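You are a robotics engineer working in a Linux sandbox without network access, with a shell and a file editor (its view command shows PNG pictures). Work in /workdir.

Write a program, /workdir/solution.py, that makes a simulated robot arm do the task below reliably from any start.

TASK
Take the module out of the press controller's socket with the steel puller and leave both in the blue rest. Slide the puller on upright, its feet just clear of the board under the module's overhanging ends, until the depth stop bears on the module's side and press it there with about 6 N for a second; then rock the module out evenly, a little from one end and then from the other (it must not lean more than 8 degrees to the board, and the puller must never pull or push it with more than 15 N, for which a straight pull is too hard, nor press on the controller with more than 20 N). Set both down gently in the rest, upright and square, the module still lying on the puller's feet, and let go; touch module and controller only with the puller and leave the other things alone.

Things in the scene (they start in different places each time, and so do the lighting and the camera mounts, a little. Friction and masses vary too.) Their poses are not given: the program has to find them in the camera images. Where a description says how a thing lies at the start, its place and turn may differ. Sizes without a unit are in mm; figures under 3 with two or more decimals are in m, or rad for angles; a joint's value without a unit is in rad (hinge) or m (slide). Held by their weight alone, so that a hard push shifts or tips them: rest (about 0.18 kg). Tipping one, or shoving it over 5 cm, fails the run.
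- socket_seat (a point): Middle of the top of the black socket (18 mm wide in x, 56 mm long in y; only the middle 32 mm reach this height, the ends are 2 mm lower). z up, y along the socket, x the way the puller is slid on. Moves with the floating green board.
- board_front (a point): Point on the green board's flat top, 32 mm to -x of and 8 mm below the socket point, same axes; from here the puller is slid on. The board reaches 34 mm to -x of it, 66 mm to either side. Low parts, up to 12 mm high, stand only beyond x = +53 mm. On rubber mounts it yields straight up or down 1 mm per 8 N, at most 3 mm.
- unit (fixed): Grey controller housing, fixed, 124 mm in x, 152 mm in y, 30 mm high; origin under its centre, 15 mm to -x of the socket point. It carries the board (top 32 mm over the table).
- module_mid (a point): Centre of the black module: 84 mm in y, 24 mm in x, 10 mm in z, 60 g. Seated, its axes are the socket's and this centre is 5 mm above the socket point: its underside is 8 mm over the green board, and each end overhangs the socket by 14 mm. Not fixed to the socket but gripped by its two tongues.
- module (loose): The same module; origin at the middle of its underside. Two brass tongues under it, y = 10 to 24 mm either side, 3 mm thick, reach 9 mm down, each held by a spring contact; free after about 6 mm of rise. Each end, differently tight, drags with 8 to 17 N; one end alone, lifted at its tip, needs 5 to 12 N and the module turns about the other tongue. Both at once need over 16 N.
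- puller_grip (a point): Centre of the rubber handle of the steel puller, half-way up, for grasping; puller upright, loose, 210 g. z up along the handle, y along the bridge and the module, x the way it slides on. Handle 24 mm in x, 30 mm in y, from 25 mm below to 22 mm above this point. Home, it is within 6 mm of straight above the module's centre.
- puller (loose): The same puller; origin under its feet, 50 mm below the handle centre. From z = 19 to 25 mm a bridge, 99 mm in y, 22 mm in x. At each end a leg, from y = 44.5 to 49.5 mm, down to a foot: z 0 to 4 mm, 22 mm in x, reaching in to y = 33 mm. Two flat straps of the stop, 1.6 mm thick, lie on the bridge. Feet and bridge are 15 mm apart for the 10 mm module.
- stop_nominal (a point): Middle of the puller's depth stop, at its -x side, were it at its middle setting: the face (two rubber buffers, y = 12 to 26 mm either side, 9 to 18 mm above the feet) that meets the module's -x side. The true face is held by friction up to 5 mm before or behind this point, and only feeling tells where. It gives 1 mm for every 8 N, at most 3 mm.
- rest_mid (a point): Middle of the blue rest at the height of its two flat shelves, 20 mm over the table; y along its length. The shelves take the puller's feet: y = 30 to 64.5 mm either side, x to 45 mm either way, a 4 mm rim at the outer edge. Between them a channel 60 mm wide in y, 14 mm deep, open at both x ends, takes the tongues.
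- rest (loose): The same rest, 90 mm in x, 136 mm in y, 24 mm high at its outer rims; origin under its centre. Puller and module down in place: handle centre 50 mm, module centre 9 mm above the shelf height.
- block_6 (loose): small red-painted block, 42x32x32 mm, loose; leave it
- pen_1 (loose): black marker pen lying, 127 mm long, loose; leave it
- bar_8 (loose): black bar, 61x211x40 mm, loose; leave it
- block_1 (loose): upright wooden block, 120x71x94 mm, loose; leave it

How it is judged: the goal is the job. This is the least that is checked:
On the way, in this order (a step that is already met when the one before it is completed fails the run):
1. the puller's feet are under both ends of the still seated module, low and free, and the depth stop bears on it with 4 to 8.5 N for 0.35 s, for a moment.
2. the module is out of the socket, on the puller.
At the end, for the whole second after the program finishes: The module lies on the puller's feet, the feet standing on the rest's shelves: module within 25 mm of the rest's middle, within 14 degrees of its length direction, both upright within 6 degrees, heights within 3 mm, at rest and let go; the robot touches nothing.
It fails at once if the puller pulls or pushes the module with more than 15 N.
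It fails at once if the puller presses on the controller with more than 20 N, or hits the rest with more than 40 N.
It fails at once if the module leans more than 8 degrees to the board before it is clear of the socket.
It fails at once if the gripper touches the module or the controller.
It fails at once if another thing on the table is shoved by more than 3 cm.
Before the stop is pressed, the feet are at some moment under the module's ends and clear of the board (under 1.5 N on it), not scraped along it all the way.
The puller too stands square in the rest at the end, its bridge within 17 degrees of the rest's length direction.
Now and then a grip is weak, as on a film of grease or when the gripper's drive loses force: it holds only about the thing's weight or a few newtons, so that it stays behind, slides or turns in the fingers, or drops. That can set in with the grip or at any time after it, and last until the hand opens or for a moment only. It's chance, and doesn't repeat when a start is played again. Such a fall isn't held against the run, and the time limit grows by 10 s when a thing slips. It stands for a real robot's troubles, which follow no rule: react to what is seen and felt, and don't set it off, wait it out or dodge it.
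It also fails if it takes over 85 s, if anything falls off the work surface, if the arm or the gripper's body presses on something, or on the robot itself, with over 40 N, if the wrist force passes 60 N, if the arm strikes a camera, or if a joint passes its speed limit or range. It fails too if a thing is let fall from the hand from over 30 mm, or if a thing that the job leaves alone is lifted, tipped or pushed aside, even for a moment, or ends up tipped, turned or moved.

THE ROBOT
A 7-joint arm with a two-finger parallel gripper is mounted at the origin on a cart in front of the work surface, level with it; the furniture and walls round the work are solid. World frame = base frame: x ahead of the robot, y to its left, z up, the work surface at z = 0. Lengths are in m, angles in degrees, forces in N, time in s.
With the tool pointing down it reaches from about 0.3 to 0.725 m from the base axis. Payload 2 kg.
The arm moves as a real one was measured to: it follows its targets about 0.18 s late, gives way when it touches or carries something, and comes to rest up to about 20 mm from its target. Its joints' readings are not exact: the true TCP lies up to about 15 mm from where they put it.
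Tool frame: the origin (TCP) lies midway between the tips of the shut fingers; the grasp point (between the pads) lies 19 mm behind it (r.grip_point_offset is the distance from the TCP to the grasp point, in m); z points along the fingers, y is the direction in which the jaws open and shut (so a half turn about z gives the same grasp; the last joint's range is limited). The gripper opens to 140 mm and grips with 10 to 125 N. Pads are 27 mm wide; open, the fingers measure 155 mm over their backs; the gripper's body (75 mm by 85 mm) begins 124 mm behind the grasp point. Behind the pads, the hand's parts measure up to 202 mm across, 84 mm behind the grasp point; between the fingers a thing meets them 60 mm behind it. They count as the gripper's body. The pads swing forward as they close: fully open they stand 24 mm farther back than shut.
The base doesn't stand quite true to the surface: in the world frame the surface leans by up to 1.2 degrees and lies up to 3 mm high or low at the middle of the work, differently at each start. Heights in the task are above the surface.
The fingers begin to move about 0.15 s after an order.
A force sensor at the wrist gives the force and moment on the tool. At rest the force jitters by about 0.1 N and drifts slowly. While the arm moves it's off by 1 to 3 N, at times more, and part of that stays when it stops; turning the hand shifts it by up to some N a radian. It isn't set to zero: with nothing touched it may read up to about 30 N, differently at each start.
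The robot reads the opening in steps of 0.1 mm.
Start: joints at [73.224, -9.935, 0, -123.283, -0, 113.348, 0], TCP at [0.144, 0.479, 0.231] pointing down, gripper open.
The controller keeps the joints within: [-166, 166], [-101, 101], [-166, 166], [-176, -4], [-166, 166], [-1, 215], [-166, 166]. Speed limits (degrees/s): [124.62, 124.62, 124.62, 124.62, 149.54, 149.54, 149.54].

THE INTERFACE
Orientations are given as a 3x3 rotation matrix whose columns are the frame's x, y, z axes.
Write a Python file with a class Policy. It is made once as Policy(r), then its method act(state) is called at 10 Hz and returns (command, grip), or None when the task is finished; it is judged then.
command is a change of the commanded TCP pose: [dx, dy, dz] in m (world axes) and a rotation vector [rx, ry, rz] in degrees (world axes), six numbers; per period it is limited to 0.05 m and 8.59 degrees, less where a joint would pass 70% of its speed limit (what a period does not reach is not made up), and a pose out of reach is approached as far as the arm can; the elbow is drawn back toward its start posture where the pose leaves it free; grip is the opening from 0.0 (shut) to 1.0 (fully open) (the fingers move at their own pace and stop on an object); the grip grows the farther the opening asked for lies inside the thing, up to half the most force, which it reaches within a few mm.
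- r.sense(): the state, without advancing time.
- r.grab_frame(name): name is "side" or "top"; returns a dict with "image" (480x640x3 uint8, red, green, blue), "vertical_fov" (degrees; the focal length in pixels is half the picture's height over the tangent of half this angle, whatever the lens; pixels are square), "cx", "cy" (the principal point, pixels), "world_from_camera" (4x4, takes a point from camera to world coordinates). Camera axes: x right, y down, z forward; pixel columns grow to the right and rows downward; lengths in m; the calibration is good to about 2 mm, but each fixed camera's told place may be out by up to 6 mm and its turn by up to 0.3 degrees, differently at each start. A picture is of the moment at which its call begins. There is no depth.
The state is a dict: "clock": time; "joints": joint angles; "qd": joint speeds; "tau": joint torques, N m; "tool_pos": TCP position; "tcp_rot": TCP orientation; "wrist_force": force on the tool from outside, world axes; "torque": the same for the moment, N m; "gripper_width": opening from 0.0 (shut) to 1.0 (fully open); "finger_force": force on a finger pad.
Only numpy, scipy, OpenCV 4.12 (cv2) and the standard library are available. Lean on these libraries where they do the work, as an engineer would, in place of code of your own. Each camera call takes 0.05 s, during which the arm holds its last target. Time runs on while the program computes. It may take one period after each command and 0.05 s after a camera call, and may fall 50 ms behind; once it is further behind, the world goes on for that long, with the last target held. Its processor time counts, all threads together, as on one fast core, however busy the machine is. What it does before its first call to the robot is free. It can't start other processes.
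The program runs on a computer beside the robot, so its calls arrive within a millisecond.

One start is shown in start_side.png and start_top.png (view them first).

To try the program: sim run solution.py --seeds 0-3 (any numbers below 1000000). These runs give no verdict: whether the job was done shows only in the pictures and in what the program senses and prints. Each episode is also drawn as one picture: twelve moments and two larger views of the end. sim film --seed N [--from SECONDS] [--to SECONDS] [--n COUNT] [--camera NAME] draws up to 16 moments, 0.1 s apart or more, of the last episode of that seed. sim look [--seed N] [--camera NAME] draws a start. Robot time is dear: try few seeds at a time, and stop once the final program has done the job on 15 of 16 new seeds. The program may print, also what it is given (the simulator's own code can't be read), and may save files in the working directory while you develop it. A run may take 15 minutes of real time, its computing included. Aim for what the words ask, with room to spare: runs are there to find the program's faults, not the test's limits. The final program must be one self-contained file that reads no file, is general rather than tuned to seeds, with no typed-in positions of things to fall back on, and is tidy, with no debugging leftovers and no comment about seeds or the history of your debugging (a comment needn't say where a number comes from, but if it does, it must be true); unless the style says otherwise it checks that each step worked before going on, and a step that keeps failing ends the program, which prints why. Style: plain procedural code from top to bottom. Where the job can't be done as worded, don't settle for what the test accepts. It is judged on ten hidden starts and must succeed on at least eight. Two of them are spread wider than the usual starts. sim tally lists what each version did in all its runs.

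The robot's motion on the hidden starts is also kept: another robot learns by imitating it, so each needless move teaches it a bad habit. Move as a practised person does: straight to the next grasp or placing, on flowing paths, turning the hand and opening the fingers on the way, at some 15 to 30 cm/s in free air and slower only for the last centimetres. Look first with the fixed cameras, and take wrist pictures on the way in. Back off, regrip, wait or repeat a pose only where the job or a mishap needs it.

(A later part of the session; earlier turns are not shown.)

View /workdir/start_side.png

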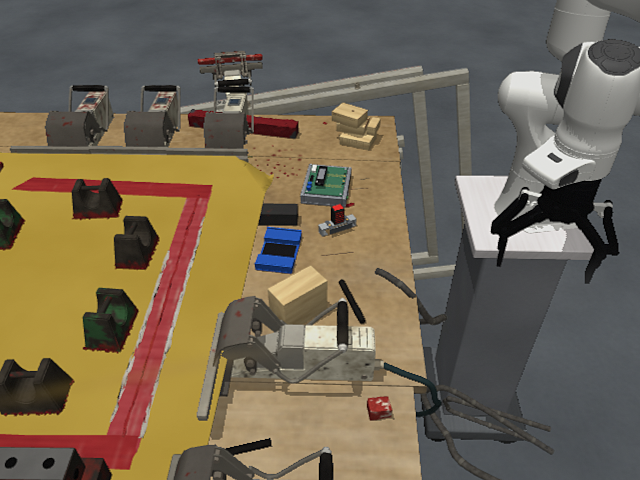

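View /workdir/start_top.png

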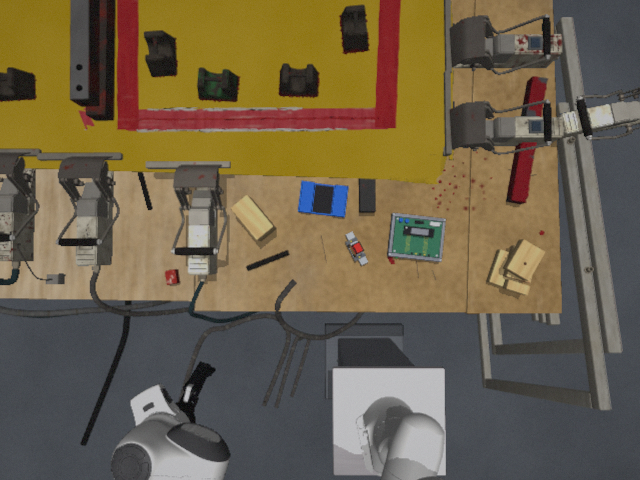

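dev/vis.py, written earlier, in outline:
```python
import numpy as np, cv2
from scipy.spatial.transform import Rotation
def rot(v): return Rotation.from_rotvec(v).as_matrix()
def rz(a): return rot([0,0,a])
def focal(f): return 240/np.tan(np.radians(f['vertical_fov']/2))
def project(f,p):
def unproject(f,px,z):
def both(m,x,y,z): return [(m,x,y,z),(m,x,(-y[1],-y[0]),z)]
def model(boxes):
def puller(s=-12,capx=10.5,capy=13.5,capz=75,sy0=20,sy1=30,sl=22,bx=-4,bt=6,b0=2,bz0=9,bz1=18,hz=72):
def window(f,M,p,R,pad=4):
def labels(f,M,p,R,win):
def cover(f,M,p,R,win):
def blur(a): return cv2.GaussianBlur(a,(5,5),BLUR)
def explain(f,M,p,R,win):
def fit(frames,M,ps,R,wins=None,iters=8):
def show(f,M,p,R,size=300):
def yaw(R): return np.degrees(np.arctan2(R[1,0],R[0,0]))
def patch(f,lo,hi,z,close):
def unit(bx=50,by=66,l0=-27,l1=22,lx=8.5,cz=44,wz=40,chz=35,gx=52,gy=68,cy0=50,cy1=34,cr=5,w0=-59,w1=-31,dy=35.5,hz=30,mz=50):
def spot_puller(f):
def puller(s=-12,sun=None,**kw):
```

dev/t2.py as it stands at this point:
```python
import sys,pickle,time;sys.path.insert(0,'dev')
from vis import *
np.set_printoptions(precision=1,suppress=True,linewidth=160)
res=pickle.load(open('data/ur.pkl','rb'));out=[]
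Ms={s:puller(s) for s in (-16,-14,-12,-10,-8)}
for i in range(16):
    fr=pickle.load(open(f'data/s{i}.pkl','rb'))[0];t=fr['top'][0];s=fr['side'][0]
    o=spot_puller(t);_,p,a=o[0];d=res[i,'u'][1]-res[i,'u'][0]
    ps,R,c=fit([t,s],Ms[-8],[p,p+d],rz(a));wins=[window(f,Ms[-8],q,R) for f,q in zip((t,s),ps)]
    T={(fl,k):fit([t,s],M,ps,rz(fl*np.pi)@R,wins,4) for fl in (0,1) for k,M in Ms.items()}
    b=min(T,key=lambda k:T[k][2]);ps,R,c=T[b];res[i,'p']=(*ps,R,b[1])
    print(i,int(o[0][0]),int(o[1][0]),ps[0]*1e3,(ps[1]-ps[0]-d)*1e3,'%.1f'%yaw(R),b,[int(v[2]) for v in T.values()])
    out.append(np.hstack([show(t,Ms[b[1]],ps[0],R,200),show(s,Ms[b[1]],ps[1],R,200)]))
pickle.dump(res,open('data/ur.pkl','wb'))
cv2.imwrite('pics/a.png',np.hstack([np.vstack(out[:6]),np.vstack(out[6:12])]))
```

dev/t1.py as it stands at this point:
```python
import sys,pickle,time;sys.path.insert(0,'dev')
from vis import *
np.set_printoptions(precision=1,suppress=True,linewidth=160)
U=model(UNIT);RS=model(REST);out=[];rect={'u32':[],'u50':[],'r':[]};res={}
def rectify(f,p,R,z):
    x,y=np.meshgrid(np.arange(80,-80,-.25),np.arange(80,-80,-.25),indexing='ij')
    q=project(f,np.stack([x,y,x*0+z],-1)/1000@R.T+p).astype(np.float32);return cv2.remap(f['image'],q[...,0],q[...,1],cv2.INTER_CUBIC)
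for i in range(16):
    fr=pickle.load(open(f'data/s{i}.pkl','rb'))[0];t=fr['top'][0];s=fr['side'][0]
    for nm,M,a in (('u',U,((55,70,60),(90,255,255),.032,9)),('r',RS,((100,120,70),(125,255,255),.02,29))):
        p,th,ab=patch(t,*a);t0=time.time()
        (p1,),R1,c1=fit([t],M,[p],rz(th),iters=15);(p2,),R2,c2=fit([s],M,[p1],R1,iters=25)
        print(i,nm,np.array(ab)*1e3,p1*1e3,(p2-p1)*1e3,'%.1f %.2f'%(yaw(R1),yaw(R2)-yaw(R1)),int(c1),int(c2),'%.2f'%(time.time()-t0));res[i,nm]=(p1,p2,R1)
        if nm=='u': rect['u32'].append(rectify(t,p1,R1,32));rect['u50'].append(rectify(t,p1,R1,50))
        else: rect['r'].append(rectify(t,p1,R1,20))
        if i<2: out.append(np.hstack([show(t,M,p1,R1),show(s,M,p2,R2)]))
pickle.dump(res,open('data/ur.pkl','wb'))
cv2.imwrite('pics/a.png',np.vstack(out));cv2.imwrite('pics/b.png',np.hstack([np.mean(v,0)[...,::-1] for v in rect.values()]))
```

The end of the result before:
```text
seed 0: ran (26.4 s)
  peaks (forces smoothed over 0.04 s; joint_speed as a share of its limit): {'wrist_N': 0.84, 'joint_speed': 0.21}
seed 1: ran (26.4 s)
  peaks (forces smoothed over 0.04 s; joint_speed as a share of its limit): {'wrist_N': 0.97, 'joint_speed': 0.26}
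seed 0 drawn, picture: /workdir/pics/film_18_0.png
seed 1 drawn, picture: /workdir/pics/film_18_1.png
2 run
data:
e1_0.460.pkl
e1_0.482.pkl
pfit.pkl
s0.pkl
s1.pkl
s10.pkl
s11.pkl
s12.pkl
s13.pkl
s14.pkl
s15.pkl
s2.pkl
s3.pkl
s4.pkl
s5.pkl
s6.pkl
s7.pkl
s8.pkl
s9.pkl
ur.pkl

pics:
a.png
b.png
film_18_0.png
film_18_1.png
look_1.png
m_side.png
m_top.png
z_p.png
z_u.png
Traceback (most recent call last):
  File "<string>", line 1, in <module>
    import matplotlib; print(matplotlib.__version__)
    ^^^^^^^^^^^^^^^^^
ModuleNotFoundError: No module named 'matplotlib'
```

```bash
cd /workdir; cat > dev/plot.py <<'E'
import numpy as np,cv2
C=[(0,0,220),(0,150,0),(220,0,0),(0,160,220),(160,0,160),(160,160,0),(0,0,0)]
def plot(t,rows,fn,tags=None,W=1600,H=200):
    ims=[];t=np.array(t);X=lambda a:(60+(a-t[0])/(t[-1]-t[0])*(W-70))
    for name,Y in rows:
        Y=np.array(Y,float).reshape(len(t),-1);im=np.full((H,W,3),255,np.uint8);lo,hi=np.nanmin(Y),np.nanmax(Y)+1e-6;y=lambda a:H-12-(a-lo)/(hi-lo)*(H-24)
        st=10**np.floor(np.log10((hi-lo)/2));st*=[1,2,5][int((hi-lo)/st>7)+int((hi-lo)/st>14)]
        for g in np.arange(np.ceil(lo/st),hi/st)*st:
            cv2.line(im,(60,int(y(g))),(W,int(y(g))),(215,)*3 if abs(g)>1e-9 else (150,)*3);cv2.putText(im,'%g'%round(g,4),(2,int(y(g))+4),0,.4,(0,0,0))
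        for g in range(int(t[0])+1,int(t[-1])+1): cv2.line(im,(int(X(g)),0),(int(X(g)),H),(230,)*3);cv2.putText(im,str(g),(int(X(g)),H-2),0,.35,(0,0,0))
        for k in range(Y.shape[1]): cv2.polylines(im,[np.c_[X(t),y(Y[:,k])].astype(np.int32)],False,C[k],1,cv2.LINE_AA)
        if tags:
            for i in range(1,len(t)):
                if tags[i]!=tags[i-1]:
                    cv2.line(im,(int(X(t[i])),0),(int(X(t[i])),H),(120,120,120))
                    if not ims: cv2.putText(im,tags[i][:14],(int(X(t[i])),30+i%4*12),0,.4,(0,0,0))
        cv2.putText(im,name,(70,14),0,.5,(0,0,0));im[-1]=0;ims.append(im)
    cv2.imwrite(fn,np.vstack(ims))
E
cat > dev/a1.py <<'E'
import sys,pickle;sys.path.insert(0,'dev')
from vis import *;from plot import plot
L,P=pickle.load(open('data/e1_0.460.pkl','rb'));g=lambda k:np.array([l[k] for l in L])
rv=lambda R:np.degrees(Rotation.from_matrix(R).as_rotvec())
plot(g('clock'),[('err',np.clip((g('tool_pos')-g('cp'))*1e3,-20,20)),('pos',np.clip(np.c_[g('tool_pos')-g('cp')[35],g('cp')-g('cp')[35]]*1e3,-15,25)),('rot',np.clip(np.c_[rv(g('tcp_rot')@g('cR')[35].T),rv(g('cR')@g('cR')[35].T)[:,0]],-8,8)),
('q',np.clip(g('joints')-g('joints')[38],-4,4)),('F',g('wrist_force')-g('wrist_force')[0]),('T',g('torque')-g('torque')[0]),('tau',np.clip(g('tau')-g('tau')[38],-3,3))],'pics/a.png')
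out=[]
for fn in('0.460','0.482'):
    L,P=pickle.load(open(f'data/e1_{fn}.pkl','rb'));fs,st=P[1];row=[]
    for f in fs:
        q=project(f,st['tool_pos']);c=q.round().astype(int);im=cv2.resize(f['image'][c[1]-60:c[1]+60,c[0]-60:c[0]+60,::-1],None,fx=6,fy=6,interpolation=cv2.INTER_NEAREST)
        cv2.circle(im,(363,363),4,(0,255,0));row.append(im)
    out.append(np.hstack(row))
cv2.imwrite('pics/b.png',np.vstack(out))
E
python3 dev/a1.py
```

View /workdir/pics/a.png

View /workdir/pics/b.png

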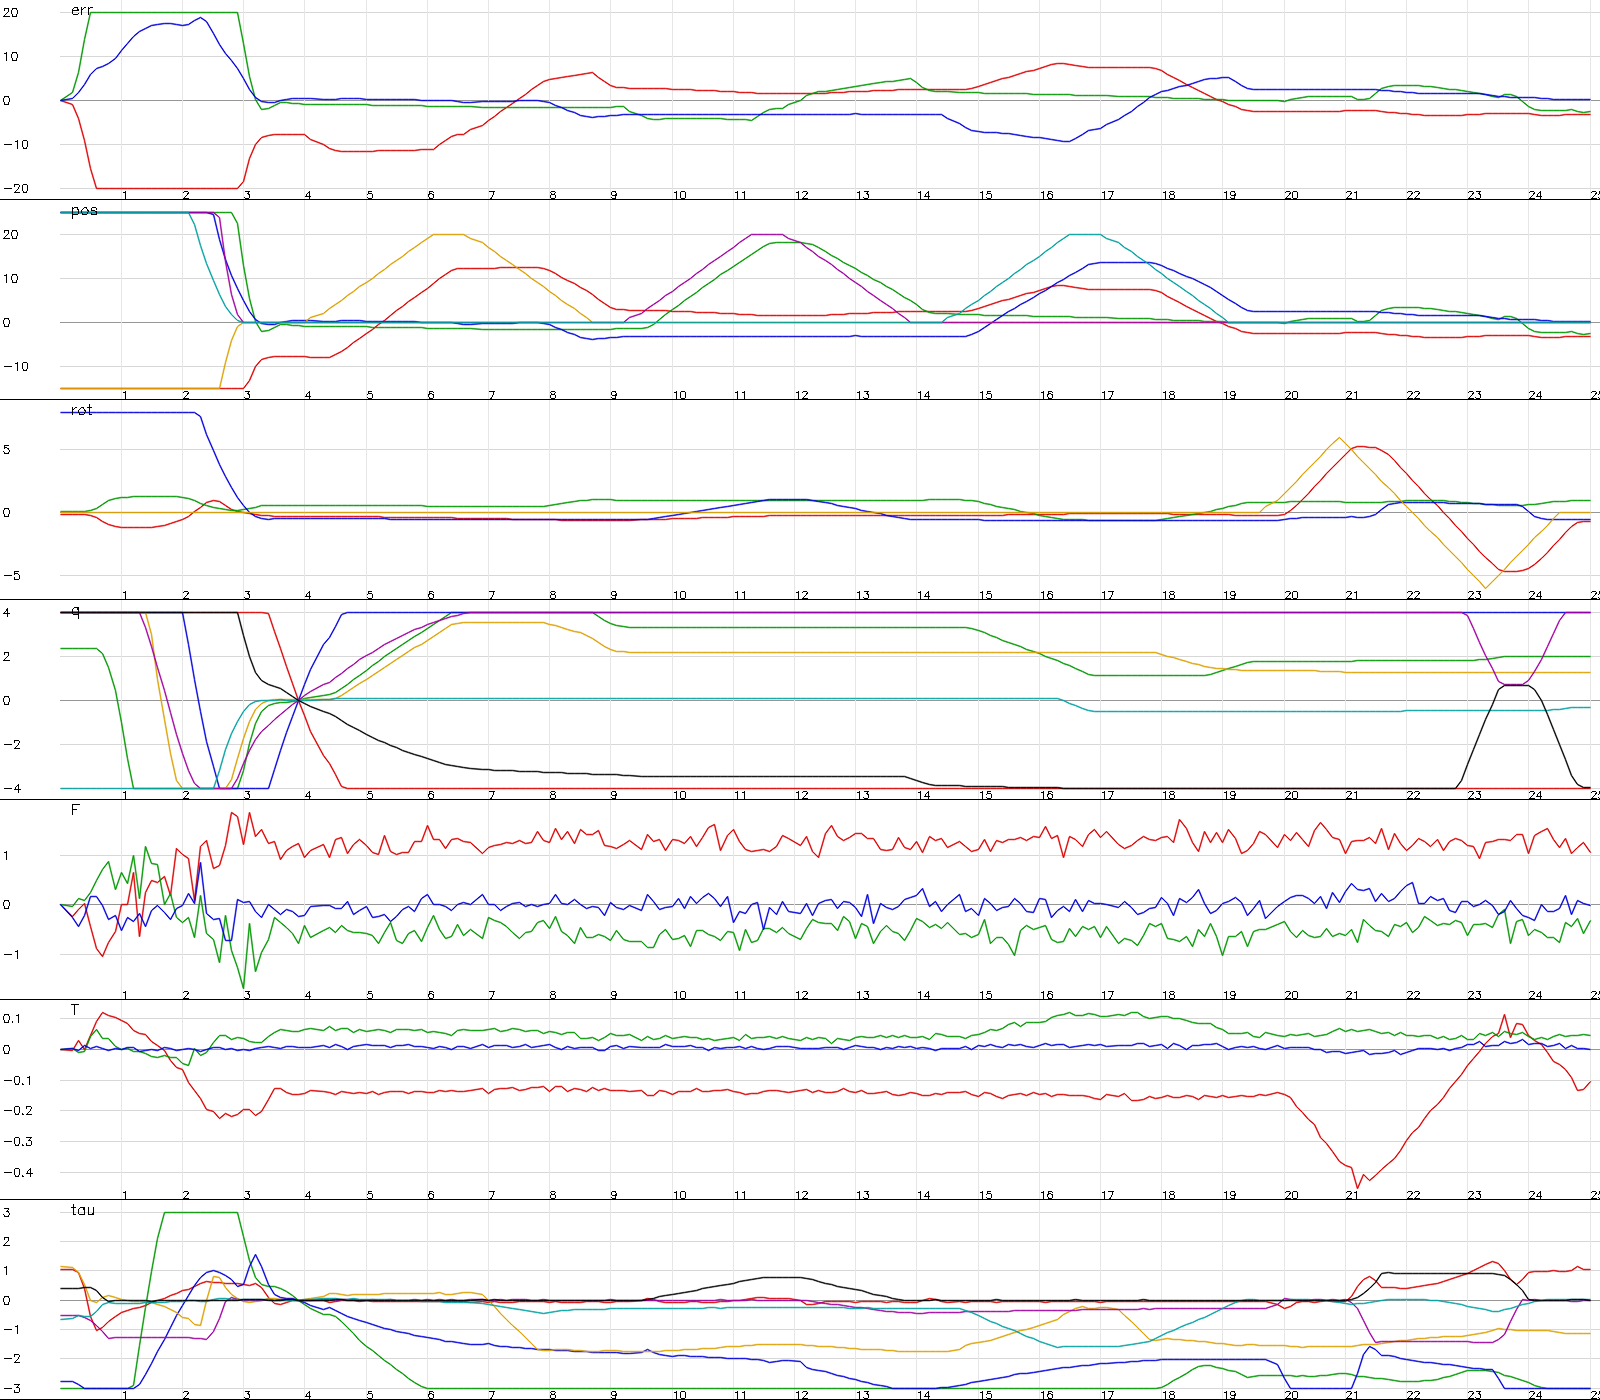

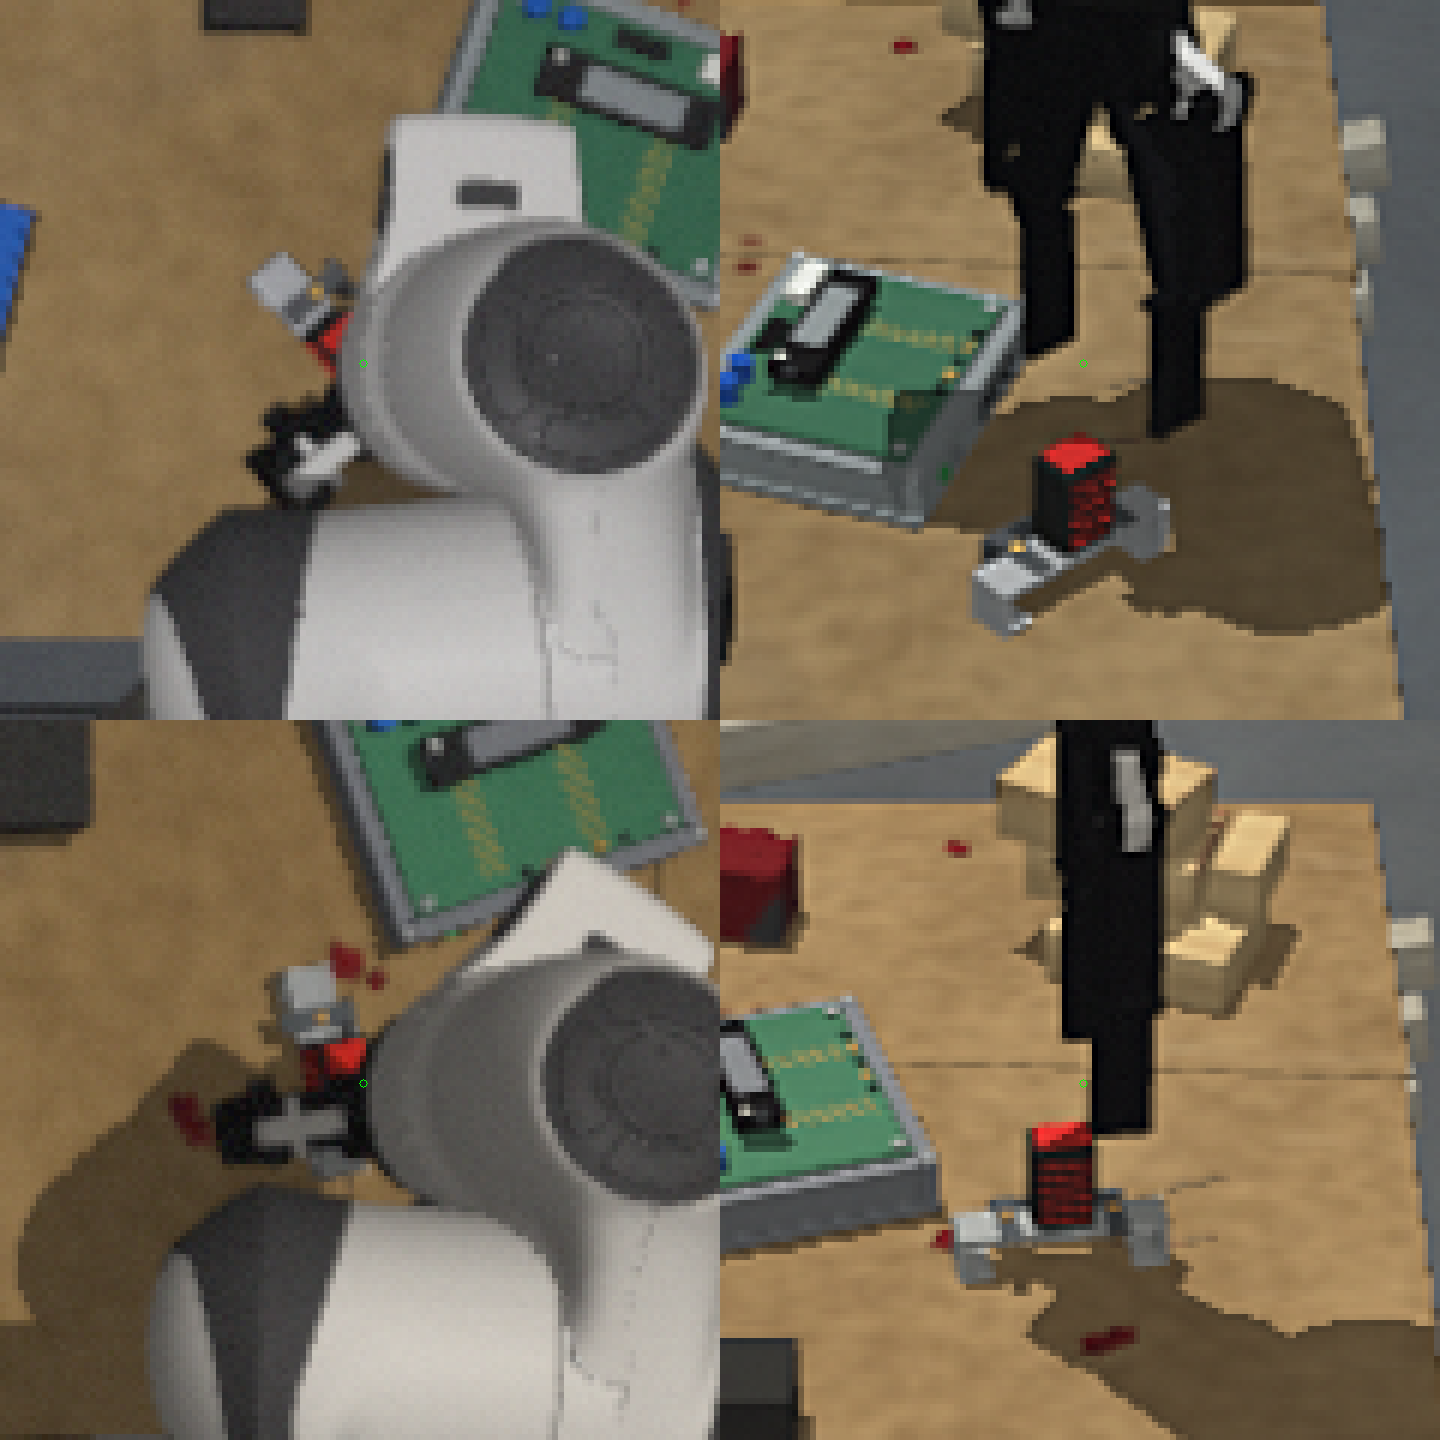

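```bash
cd /workdir; cat > dev/kin.py <<'E'
import numpy as np
from scipy.spatial.transform import Rotation
DH=[(0,.333,0),(0,0,-1),(0,.316,1),(.0825,0,1),(-.0825,.384,-1),(0,0,1),(.088,0,1)]
def frames(q):
    T=np.eye(4);o=[]
    for (a,d,t),x in zip(DH,q):
        ca,sa,c,s=1-abs(t),t,np.cos(x),np.sin(x)
        T=T@np.array([[c,-s,0,a],[s*ca,c*ca,-sa,-d*sa],[s*sa,c*sa,ca,d*ca],[0,0,0,1]]);o.append(T)
    return np.array(o)
def jac(F,p): z=F[:,:3,2];return np.vstack([np.cross(z,p-F[:,:3,3]).T,z.T])
rv=lambda R:Rotation.from_matrix(R).as_rotvec()
Q0=np.radians([73.224,-9.935,0,-123.283,0,113.348,0])
E
cat > dev/id.py <<'E'
import sys,pickle;sys.path.insert(0,'dev')
from kin import *;from plot import plot
np.set_printoptions(precision=3,suppress=True,linewidth=170)
LL=[pickle.load(open(f'data/e1_{k}.pkl','rb'))[0] for k in('0.460','0.482')]
for l in (LL[0][0],LL[0][60],LL[1][200]):
    T=frames(np.radians(l['joints']))[-1];off=T[:3,:3].T@(l['tool_pos']-T[:3,3]);Ro=T[:3,:3].T@l['tcp_rot'];print(off*1e3,rv(Ro))
def fk(q): F=frames(q);p=F[-1,:3,3]+F[-1,:3,:3]@off;return p,F[-1,:3,:3]@Ro,jac(F,p),F
for start in(0,1):
 for gain in(.04,.05,.06,.07,.08,.1):
  A=[];b=[];E=[];V=[];TT=[]
  for L in LL:
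    qd=Q0.copy() if start else np.radians(L[0]['joints']);p0,R0,_,_=fk(qd);dp=p0-L[0]['tool_pos'];dR=L[0]['tcp_rot'].T@R0
    for i,l in enumerate(L):
        q=np.radians(l['joints']);v=np.radians(l['qd']);p,R,J,F=fk(q);e=qd-q
        if i>34:
            G=np.zeros((7,21))
            for k in range(7):
                for a in range(3): G[:k+1,3*k+a]=np.cross(F[:k+1,:3,2],F[k,:3,a])[:,2]
            Jl,Ja=J[:3].T@J[:3],J[3:].T@J[3:]
            A.append(np.c_[np.diag(e),Jl@e,Ja@e,-np.diag(v),-Jl@v,-Ja@v,G]);b.append(l['tau']);E.append(e);V.append(v)
        for it in range(4):
            p,R,J,_=fk(qd);Ji=np.linalg.pinv(J);qd=qd+Ji@np.r_[l['cp']+dp-p,rv(l['cR']@dR@R.T)]+(it==0)*gain*(np.eye(7)-Ji@J)@(Q0-qd)
  A=np.array(A);b=np.array(b);x=np.linalg.lstsq(A.reshape(-1,39),b.ravel(),rcond=1e-7)[0];print(start,gain,np.std(A@x-b),x[:18])
  if start==1 and gain==.06: plot(np.arange(len(b))/10,[('e',np.degrees(E)),('v',np.degrees(V)),('res',A@x-b),('fr',b-A[...,18:]@x[18:])],'pics/a.png',H=300)
E
python3 dev/id.py
```

View /workdir/pics/a.png

```text
[  0.     -0.    350.866] [ 0.  0. -0.]
[  0.     -0.    350.866] [ 0.  0. -0.]
[  0.     -0.    350.866] [ 0.  0. -0.]
0 0.04 0.30743059076818585 [ -0.988  48.056  -0.942  44.631   3.38   28.84   -1.875  20.728   1.588  -7.447  11.373 -10.954   9.622  -5.515   1.225  -4.845 -37.721  -0.003]
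0 0.05 0.30748618050165466 [ -0.994  48.001  -0.949  44.733   3.363  29.003  -1.874  19.388   1.594  -7.464  11.362 -11.006   9.748  -5.531   1.329  -4.846 -38.003   0.012]
0 0.06 0.30745018738671664 [ -0.998  47.895  -0.955  44.82    3.336  29.09   -1.873  18.595   1.604  -7.482  11.339 -11.047   9.832  -5.546   1.4    -4.846 -38.175   0.024]
0 0.07 0.307375577061191 [ -1.     47.784  -0.959  44.891   3.309  29.138  -1.871  18.12    1.616  -7.501  11.32  -11.08    9.889  -5.559   1.449  -4.846 -38.283   0.034]
0 0.08 0.3072892904020025 [ -1.001  47.683  -0.962  44.95    3.285  29.163  -1.871  17.833   1.629  -7.517  11.308 -11.107   9.928  -5.569   1.485  -4.846 -38.35    0.042]
0 0.1 0.30712645557349705 [ -1.002  47.519  -0.967  45.037   3.246  29.182  -1.869  17.552   1.651  -7.545  11.301 -11.148   9.975  -5.585   1.531  -4.845 -38.414   0.053]
1 0.04 0.31132149707298856 [ -0.999  48.696  -0.944  43.372   3.399  27.038  -1.871  15.666   1.464  -7.294  11.21  -10.968   8.476  -5.642  -0.697  -4.849 -39.828   0.149]
1 0.05 0.3113832143765278 [ -1.007  48.637  -0.949  43.467   3.383  27.212  -1.871  14.199   1.47   -7.307  11.198 -11.023   8.608  -5.658  -0.575  -4.85  -40.158   0.166]
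1 0.06 0.3113478105420214 [ -1.012  48.529  -0.954  43.545   3.356  27.306  -1.869  13.328   1.481  -7.324  11.177 -11.066   8.694  -5.673  -0.492  -4.85  -40.36    0.179]
1 0.07 0.3112711619816771 [ -1.015  48.417  -0.958  43.61    3.329  27.358  -1.868  12.804   1.493  -7.341  11.16  -11.101   8.752  -5.687  -0.433  -4.85  -40.487   0.189]
1 0.08 0.31118175529450914 [ -1.016  48.316  -0.961  43.662   3.304  27.387  -1.867  12.483   1.506  -7.357  11.151 -11.13    8.792  -5.698  -0.391  -4.85  -40.567   0.198]
1 0.1 0.3110121907586763 [ -1.018  48.153  -0.965  43.74    3.264  27.409  -1.866  12.163   1.528  -7.384  11.15  -11.174   8.84   -5.714  -0.337  -4.849 -40.647   0.21 ]
```

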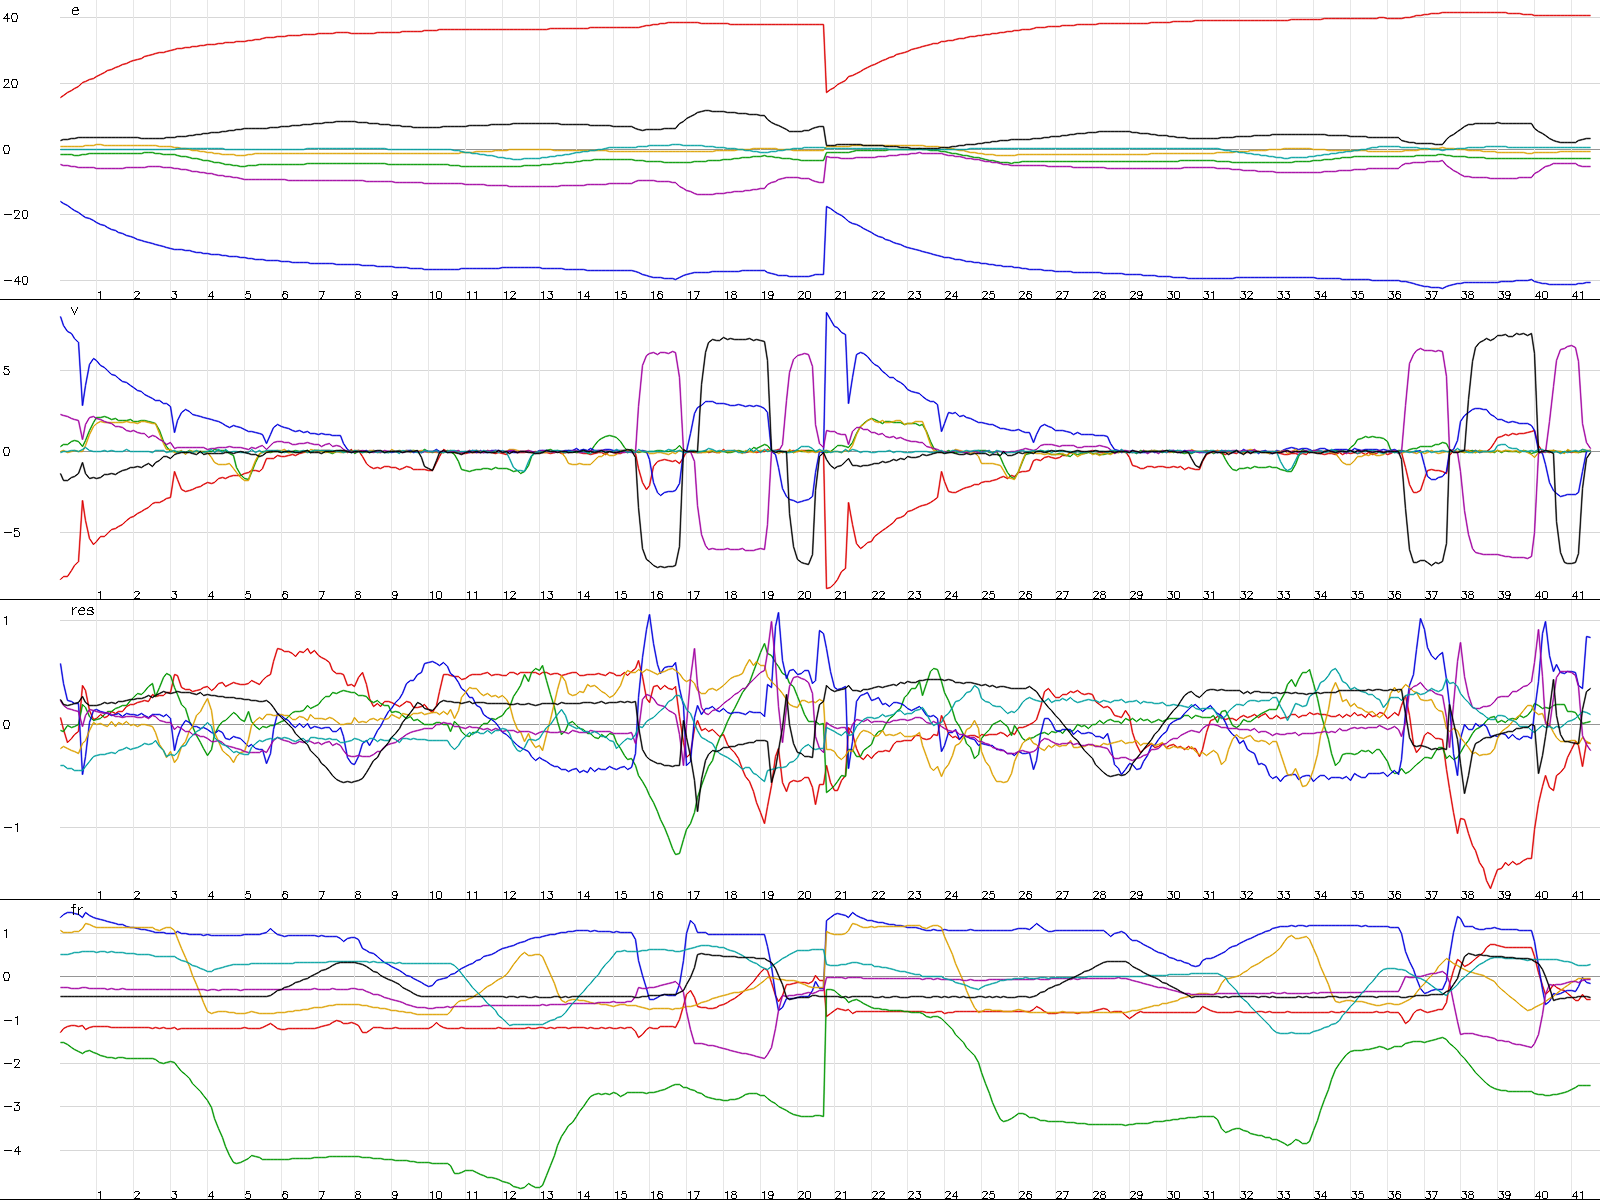

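```bash
cd /workdir; python3 - <<'E'
s=open('dev/id.py').read()
s=s.replace("for start in(0,1):","for start,W in((0,[0,0,1,0,0,0,0]),(0,[0,1,1,1,1,1,0]),(0,[0,0,1,0,1,0,0]),(1,[0,0,1,0,0,0,0])):").replace("@(Q0-qd)","@((Q0-qd)*W)").replace("(.04,.05,.06,.07,.08,.1)","(.08,.09,.1,.11,.12)").replace("gain==.06","gain==.1").replace("print(start,gain,","print(start,gain,np.degrees(np.std(E,0)[2]).round(2),")
open('dev/id.py','w').write(s+"print(np.array([l['joints'] for l in LL[0][::10]]))")
E
python3 dev/id.py
```

View /workdir/pics/a.png

```text
[  0.     -0.    350.866] [ 0.  0. -0.]
[  0.     -0.    350.866] [ 0.  0. -0.]
[  0.     -0.    350.866] [ 0.  0. -0.]
0 0.08 0.84 0.19713364781932863 [ 42.445  63.272  28.895  31.971  34.114  32.602  21.517 113.761  -1.366   7.16   16.478   0.77    9.357   8.689  12.36    5.047  -0.047  -5.592]
0 0.09 1.36 0.22937282568320821 [ 32.134  64.109  15.975  31.281  29.16   33.012  20.784 119.51   -2.395  12.796  18.29   -1.62    9.973   7.662  13.057   4.693   0.171  -6.81 ]
0 0.1 1.85 0.2508149492119414 [ 26.509  64.266  10.782  30.95   25.016  33.128  19.692 121.481  -2.505  15.584  19.022  -3.331  10.442   6.374  13.257   4.254  -0.756  -7.023]
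0 0.11 2.28 0.2658171942961453 [ 23.091  64.315   8.293  30.861  21.887  33.222  18.707 120.446  -2.44   17.314  19.339  -4.384  10.747   5.277  13.325   3.867  -2.228  -6.979]
0 0.12 2.66 0.2770519538953733 [ 20.818  64.349   6.896  30.891  19.535  33.329  17.88  117.97   -2.346  18.512  19.483  -5.076  10.944   4.395  13.348   3.544  -3.859  -6.857]
0 0.08 1.18 0.21088786255040623 [ 41.565  65.434  20.576  31.304  29.98   31.999  20.66  119.01   -1.257  17.036  18.244  -0.592   9.884   8.133  12.659   4.798  -0.814  -6.611]
0 0.09 1.73 0.24153827437434777 [ 31.511  65.034  11.686  30.658  25.11   32.319  19.522 124.881  -1.655  19.543  19.188  -3.449  10.633   6.562  13.02    4.314  -1.29   -6.86 ]
0 0.1 2.21 0.2609471756101568 [ 26.11   64.803   8.285  30.48   21.621  32.519  18.467 124.632  -1.731  20.746  19.509  -4.897  11.008   5.268  13.122   3.883  -2.711  -6.758]
0 0.11 2.63 0.2746010015491386 [ 22.811  64.679   6.602  30.497  19.103  32.704  17.591 121.982  -1.722  21.481  19.621  -5.748  11.214   4.269  13.152   3.529  -4.409  -6.583]
0 0.12 2.98 0.28487983504174264 [ 20.598  64.614   5.625  30.598  17.236  32.885  16.875 118.468  -1.693  21.96   19.648  -6.309  11.327   3.49   13.158   3.241  -6.106  -6.4  ]
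0 0.08 1.18 0.2119476017790131 [ 40.912  65.351  19.049  31.076  29.556  31.717  20.39  122.451  -0.818  16.506  18.318  -1.617  10.035   7.982  12.517   4.739  -0.262  -6.434]
0 0.09 1.73 0.24228367684388602 [ 31.152  64.965  10.957  30.472  24.843  32.064  19.306 127.555  -1.289  19.13   19.207  -4.122  10.751   6.449  12.886   4.272  -0.895  -6.678]
0 0.1 2.22 0.26154114943414775 [ 25.889  64.745   7.826  30.321  21.439  32.29   18.289 126.817  -1.412  20.43   19.506  -5.418  11.107   5.181  12.998   3.853  -2.408  -6.586]
0 0.11 2.63 0.2751258979403458 [ 22.662  64.626   6.263  30.354  18.968  32.493  17.438 123.859  -1.434  21.233  19.606  -6.194  11.302   4.196  13.037   3.507  -4.164  -6.42 ]
0 0.12 2.98 0.2853719629040404 [ 20.491  64.563   5.349  30.466  17.129  32.688  16.74  120.136  -1.428  21.763  19.626  -6.712  11.407   3.425  13.048   3.224  -5.903  -6.241]
1 0.08 0.82 0.19447243996055777 [ 41.718  63.305  29.955  31.579  34.866  31.993  20.049 114.973  -1.211   6.396  16.379   1.162   8.805   8.591  12.315   4.382  -0.197  -5.188]
1 0.09 1.34 0.22730581176256176 [ 31.919  64.198  16.293  30.879  29.963  32.48   19.311 121.1    -2.186  12.301  18.278  -1.357   9.385   7.731  13.132   4.034   0.39   -6.58 ]
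1 0.1 1.83 0.2491057158873163 [ 26.503  64.343  10.83   30.529  25.606  32.62   18.278 123.664  -2.236  15.298  19.053  -3.186   9.866   6.448  13.393   3.627  -0.311  -6.87 ]
1 0.11 2.26 0.26433803599709665 [ 23.187  64.374   8.242  30.428  22.276  32.73   17.367 122.964  -2.137  17.187  19.389  -4.305  10.187   5.325  13.5     3.277  -1.685  -6.866]
1 0.12 2.64 0.2757354006571061 [ 20.972  64.396   6.805  30.451  19.774  32.851  16.612 120.648  -2.026  18.514  19.542  -5.035  10.397   4.417  13.554   2.988  -3.287  -6.768]
[[  73.224   -9.655    0.001 -123.235    0.     113.36     0.001]
 [  69.505  -14.659   -4.061 -131.036   -0.846  114.736   -1.706]
 [  48.372  -25.83   -18.797 -148.552   -9.329  122.436  -16.065]
 [  30.597  -13.957  -26.945 -144.346   -8.421  131.215  -32.088]
 [  22.843  -11.868  -19.923 -143.347   -5.725  131.442  -34.348]
 [  17.184  -10.225  -14.31  -142.058   -3.775  131.499  -35.867]
 [  13.177   -8.349  -10.363 -140.262   -2.506  131.499  -36.882]
 [  10.323   -7.852   -7.508 -139.825   -1.997  131.5    -37.25 ]
 [   8.34    -7.853   -5.474 -140.14    -1.757  131.5    -37.369]
 [   6.991   -8.671   -4.097 -141.173   -1.54   131.5    -37.495]
 [   6.528   -8.67    -2.686 -141.177   -1.041  131.5    -37.527]
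 [   6.512   -8.671   -1.571 -141.177   -0.596  131.499  -37.527]
 [   6.264   -8.671   -1.37  -141.177   -0.523  131.499  -37.527]
 [   5.261   -8.671   -1.37  -141.177   -0.523  131.499  -37.527]
 [   4.472   -8.67    -1.37  -141.185   -0.522  131.5    -37.944]
 [   4.389   -9.472   -1.37  -141.186   -0.523  131.5    -38.012]
 [   4.328  -10.561   -1.37  -141.185   -0.523  131.183  -38.058]
 [   4.28   -10.879   -1.37  -141.186   -0.523  130.923  -38.096]
 [   4.208  -10.859   -1.327 -141.814   -0.523  130.923  -38.119]
 [   4.128  -10.244   -1.257 -141.999   -0.523  130.923  -38.138]
 [   3.068  -10.244   -2.38  -142.058    4.215  130.923  -43.696]
 [   2.776  -10.198   -2.081 -142.091    4.971  130.925  -45.294]
 [   2.776  -10.198    0.894 -142.092   -1.071  130.962  -38.376]
 [   2.811  -10.01     2.877 -142.091   -5.428  130.962  -33.377]
 [   2.811  -10.01     0.107 -142.09    -0.984  131.093  -37.896]]
```

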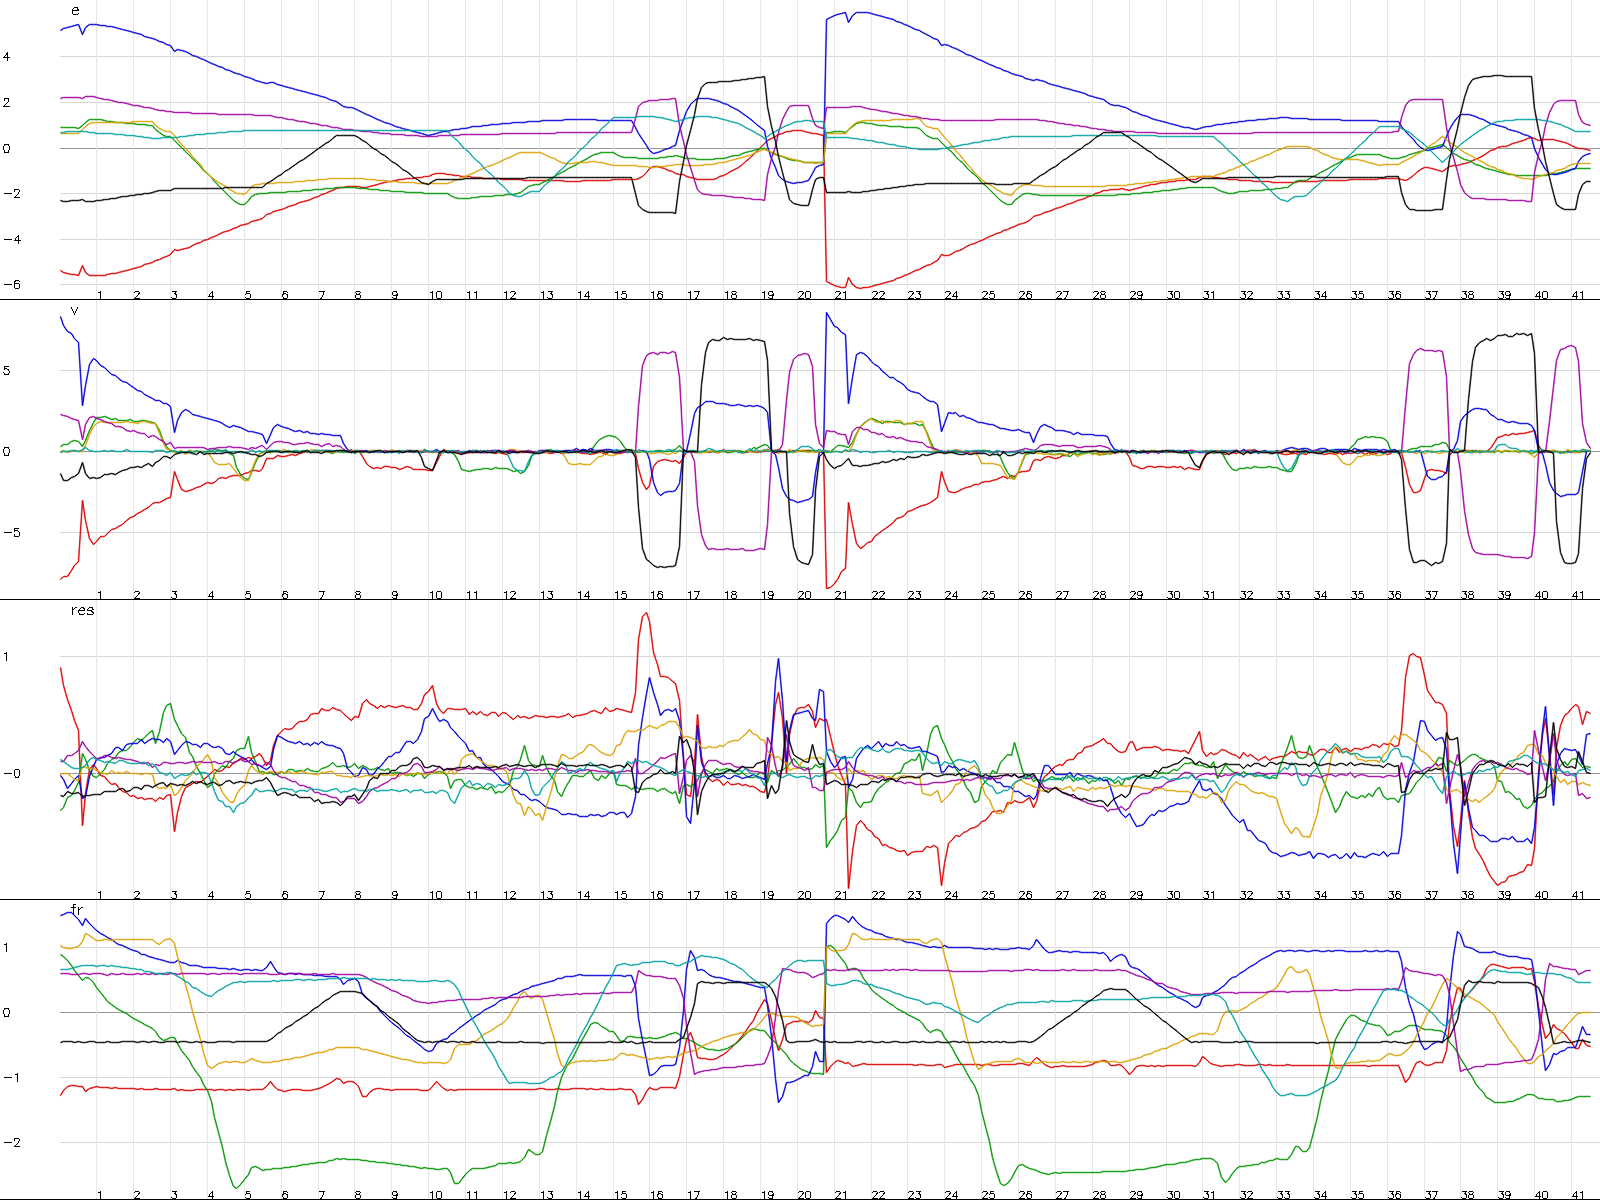

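```bash
cd /workdir; python3 - <<'E'
s=open('dev/id.py').read()
s=s.replace("((0,[0,0,1,0,0,0,0]),(0,[0,1,1,1,1,1,0]),(0,[0,0,1,0,1,0,0]),(1,[0,0,1,0,0,0,0]))","((1,[0,1,1,1,1,1,0]),(1,[0,0,1,0,1,0,0]),(1,[0,0,1,0,0,0,0]))").replace("(.08,.09,.1,.11,.12)","(.05,.055,.06,.065,.07,.075)").replace("gain==.1","gain==.07")
s=s.replace("-Ja@v,G]","-Ja@v,G,np.eye(7)*(L is LL[0]),np.eye(7)*(L is LL[1])]").replace("39","53")
open('dev/id.py','w').write(s[:s.rindex('print(')])
E
python3 dev/id.py
```

View /workdir/pics/a.png

```text
[  0.     -0.    350.866] [ 0.  0. -0.]
[  0.     -0.    350.866] [ 0.  0. -0.]
[  0.     -0.    350.866] [ 0.  0. -0.]
1 0.05 1.51 0.23258923332587725 [ -3.98   59.577   3.572  27.217  17.998  30.02   20.373 131.806  -2.382  -2.257  14.979 -10.703   7.299   0.957   9.815   4.303  -1.172  -3.205]
1 0.055 1.04 0.22688685862850821 [ -0.889  59.977   8.575  28.419  29.295  30.243  20.587 122.953  -2.344  -4.014  14.18  -10.453   7.589   4.488   9.587   4.46   -3.526  -2.439]
1 0.06 0.67 0.2129377222479163 [ 10.36   60.226  19.068  29.96   36.302  30.473  20.131 111.608  -1.347  -5.913  13.202  -8.96    7.636   6.763   9.152   4.424  -4.986  -1.757]
1 0.065 0.48 0.1772890130931541 [ 37.091  60.004  37.704  30.965  38.034  30.689  18.841 102.989   0.949  -3.263  12.871  -4.64    7.672   7.592   8.782   4.142  -6.443  -1.389]
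1 0.07 0.61 0.14123131080554754 [ 51.35   59.081  48.473  29.534  36.587  31.771  18.907 104.887   1.099   6.342  14.585   0.575   7.36    7.812   9.701   4.232  -7.295  -2.376]
1 0.075 0.88 0.153488565743384 [ 40.617  58.415  37.29   27.904  34.3    33.166  19.969 107.047  -0.704  11.131  16.304   0.636   6.732   7.747  11.007   4.565  -6.737  -3.906]
1 0.05 1.5 0.23270791313003955 [ -3.568  59.592   3.959  27.337  18.212  30.037  20.273 130.847  -2.342  -2.445  14.907 -10.784   7.298   1.008   9.767   4.278  -1.359  -3.135]
1 0.055 1.03 0.22627997676132108 [  0.241  59.977   9.425  28.613  29.206  30.245  20.401 121.622  -2.183  -4.417  14.061 -10.597   7.58    4.439   9.484   4.411  -3.677  -2.326]
1 0.06 0.65 0.20981687479871505 [ 13.428  60.161  20.928  30.188  35.85   30.398  19.719 110.449  -0.845  -6.518  13.053  -9.172   7.634   6.591   8.945   4.31   -5.044  -1.549]
1 0.065 0.46 0.16911792806690396 [ 41.582  59.754  40.065  30.889  37.172  30.498  18.213 104.436   1.81   -3.43   12.9    -5.004   7.683   7.316   8.543   3.966  -6.153  -1.145]
1 0.07 0.6 0.13735203624761091 [ 51.726  58.75   47.287  29.152  35.675  31.667  18.516 107.94    1.618   6.135  14.82   -0.563   7.303   7.566   9.611   4.126  -6.645  -2.291]
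1 0.075 0.87 0.15426760082232865 [ 39.675  58.227  34.509  27.65   33.621  32.999  19.67  109.88   -0.324  10.592  16.403  -0.833   6.751   7.576  10.933   4.488  -6.125  -3.845]
1 0.05 1.98 0.23539004999764554 [ -4.123  59.219   2.565  26.59    7.474  29.563  19.244 137.364  -1.698  -1.277  15.1   -10.691   7.012  -2.377   9.663   3.768   1.109  -3.602]
1 0.055 1.51 0.2323214315513793 [ -2.647  59.594   6.113  27.716  17.301  29.588  19.627 130.945  -1.791  -2.853  14.347 -10.768   7.594   0.376   9.355   3.967  -1.626  -2.642]
1 0.06 1.09 0.2239139553347257 [  2.827  59.839  12.696  29.328  27.011  29.779  19.637 120.528  -1.463  -5.58   13.273 -10.177   8.052   3.216   8.921   4.055  -4.105  -1.699]
1 0.065 0.75 0.20369161332484975 [ 18.073  59.757  23.839  31.256  33.913  30.233  19.106 106.841  -0.248  -8.665  12.157  -8.063   8.349   5.419   8.429   4.     -6.05   -1.009]
1 0.07 0.55 0.16809623224723047 [39.723 59.115 35.64  31.956 36.738 31.052 18.648 99.207  1.04  -6.753 12.204 -4.14   8.536  6.847  8.588  3.977 -7.294 -1.279]
1 0.075 0.6 0.15112314915628153 [ 42.646  58.342  36.655  30.534  36.677  32.289  19.46  101.381   0.16    0.447  13.815  -1.277   8.189   7.57    9.744   4.287  -7.468  -2.545]
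```

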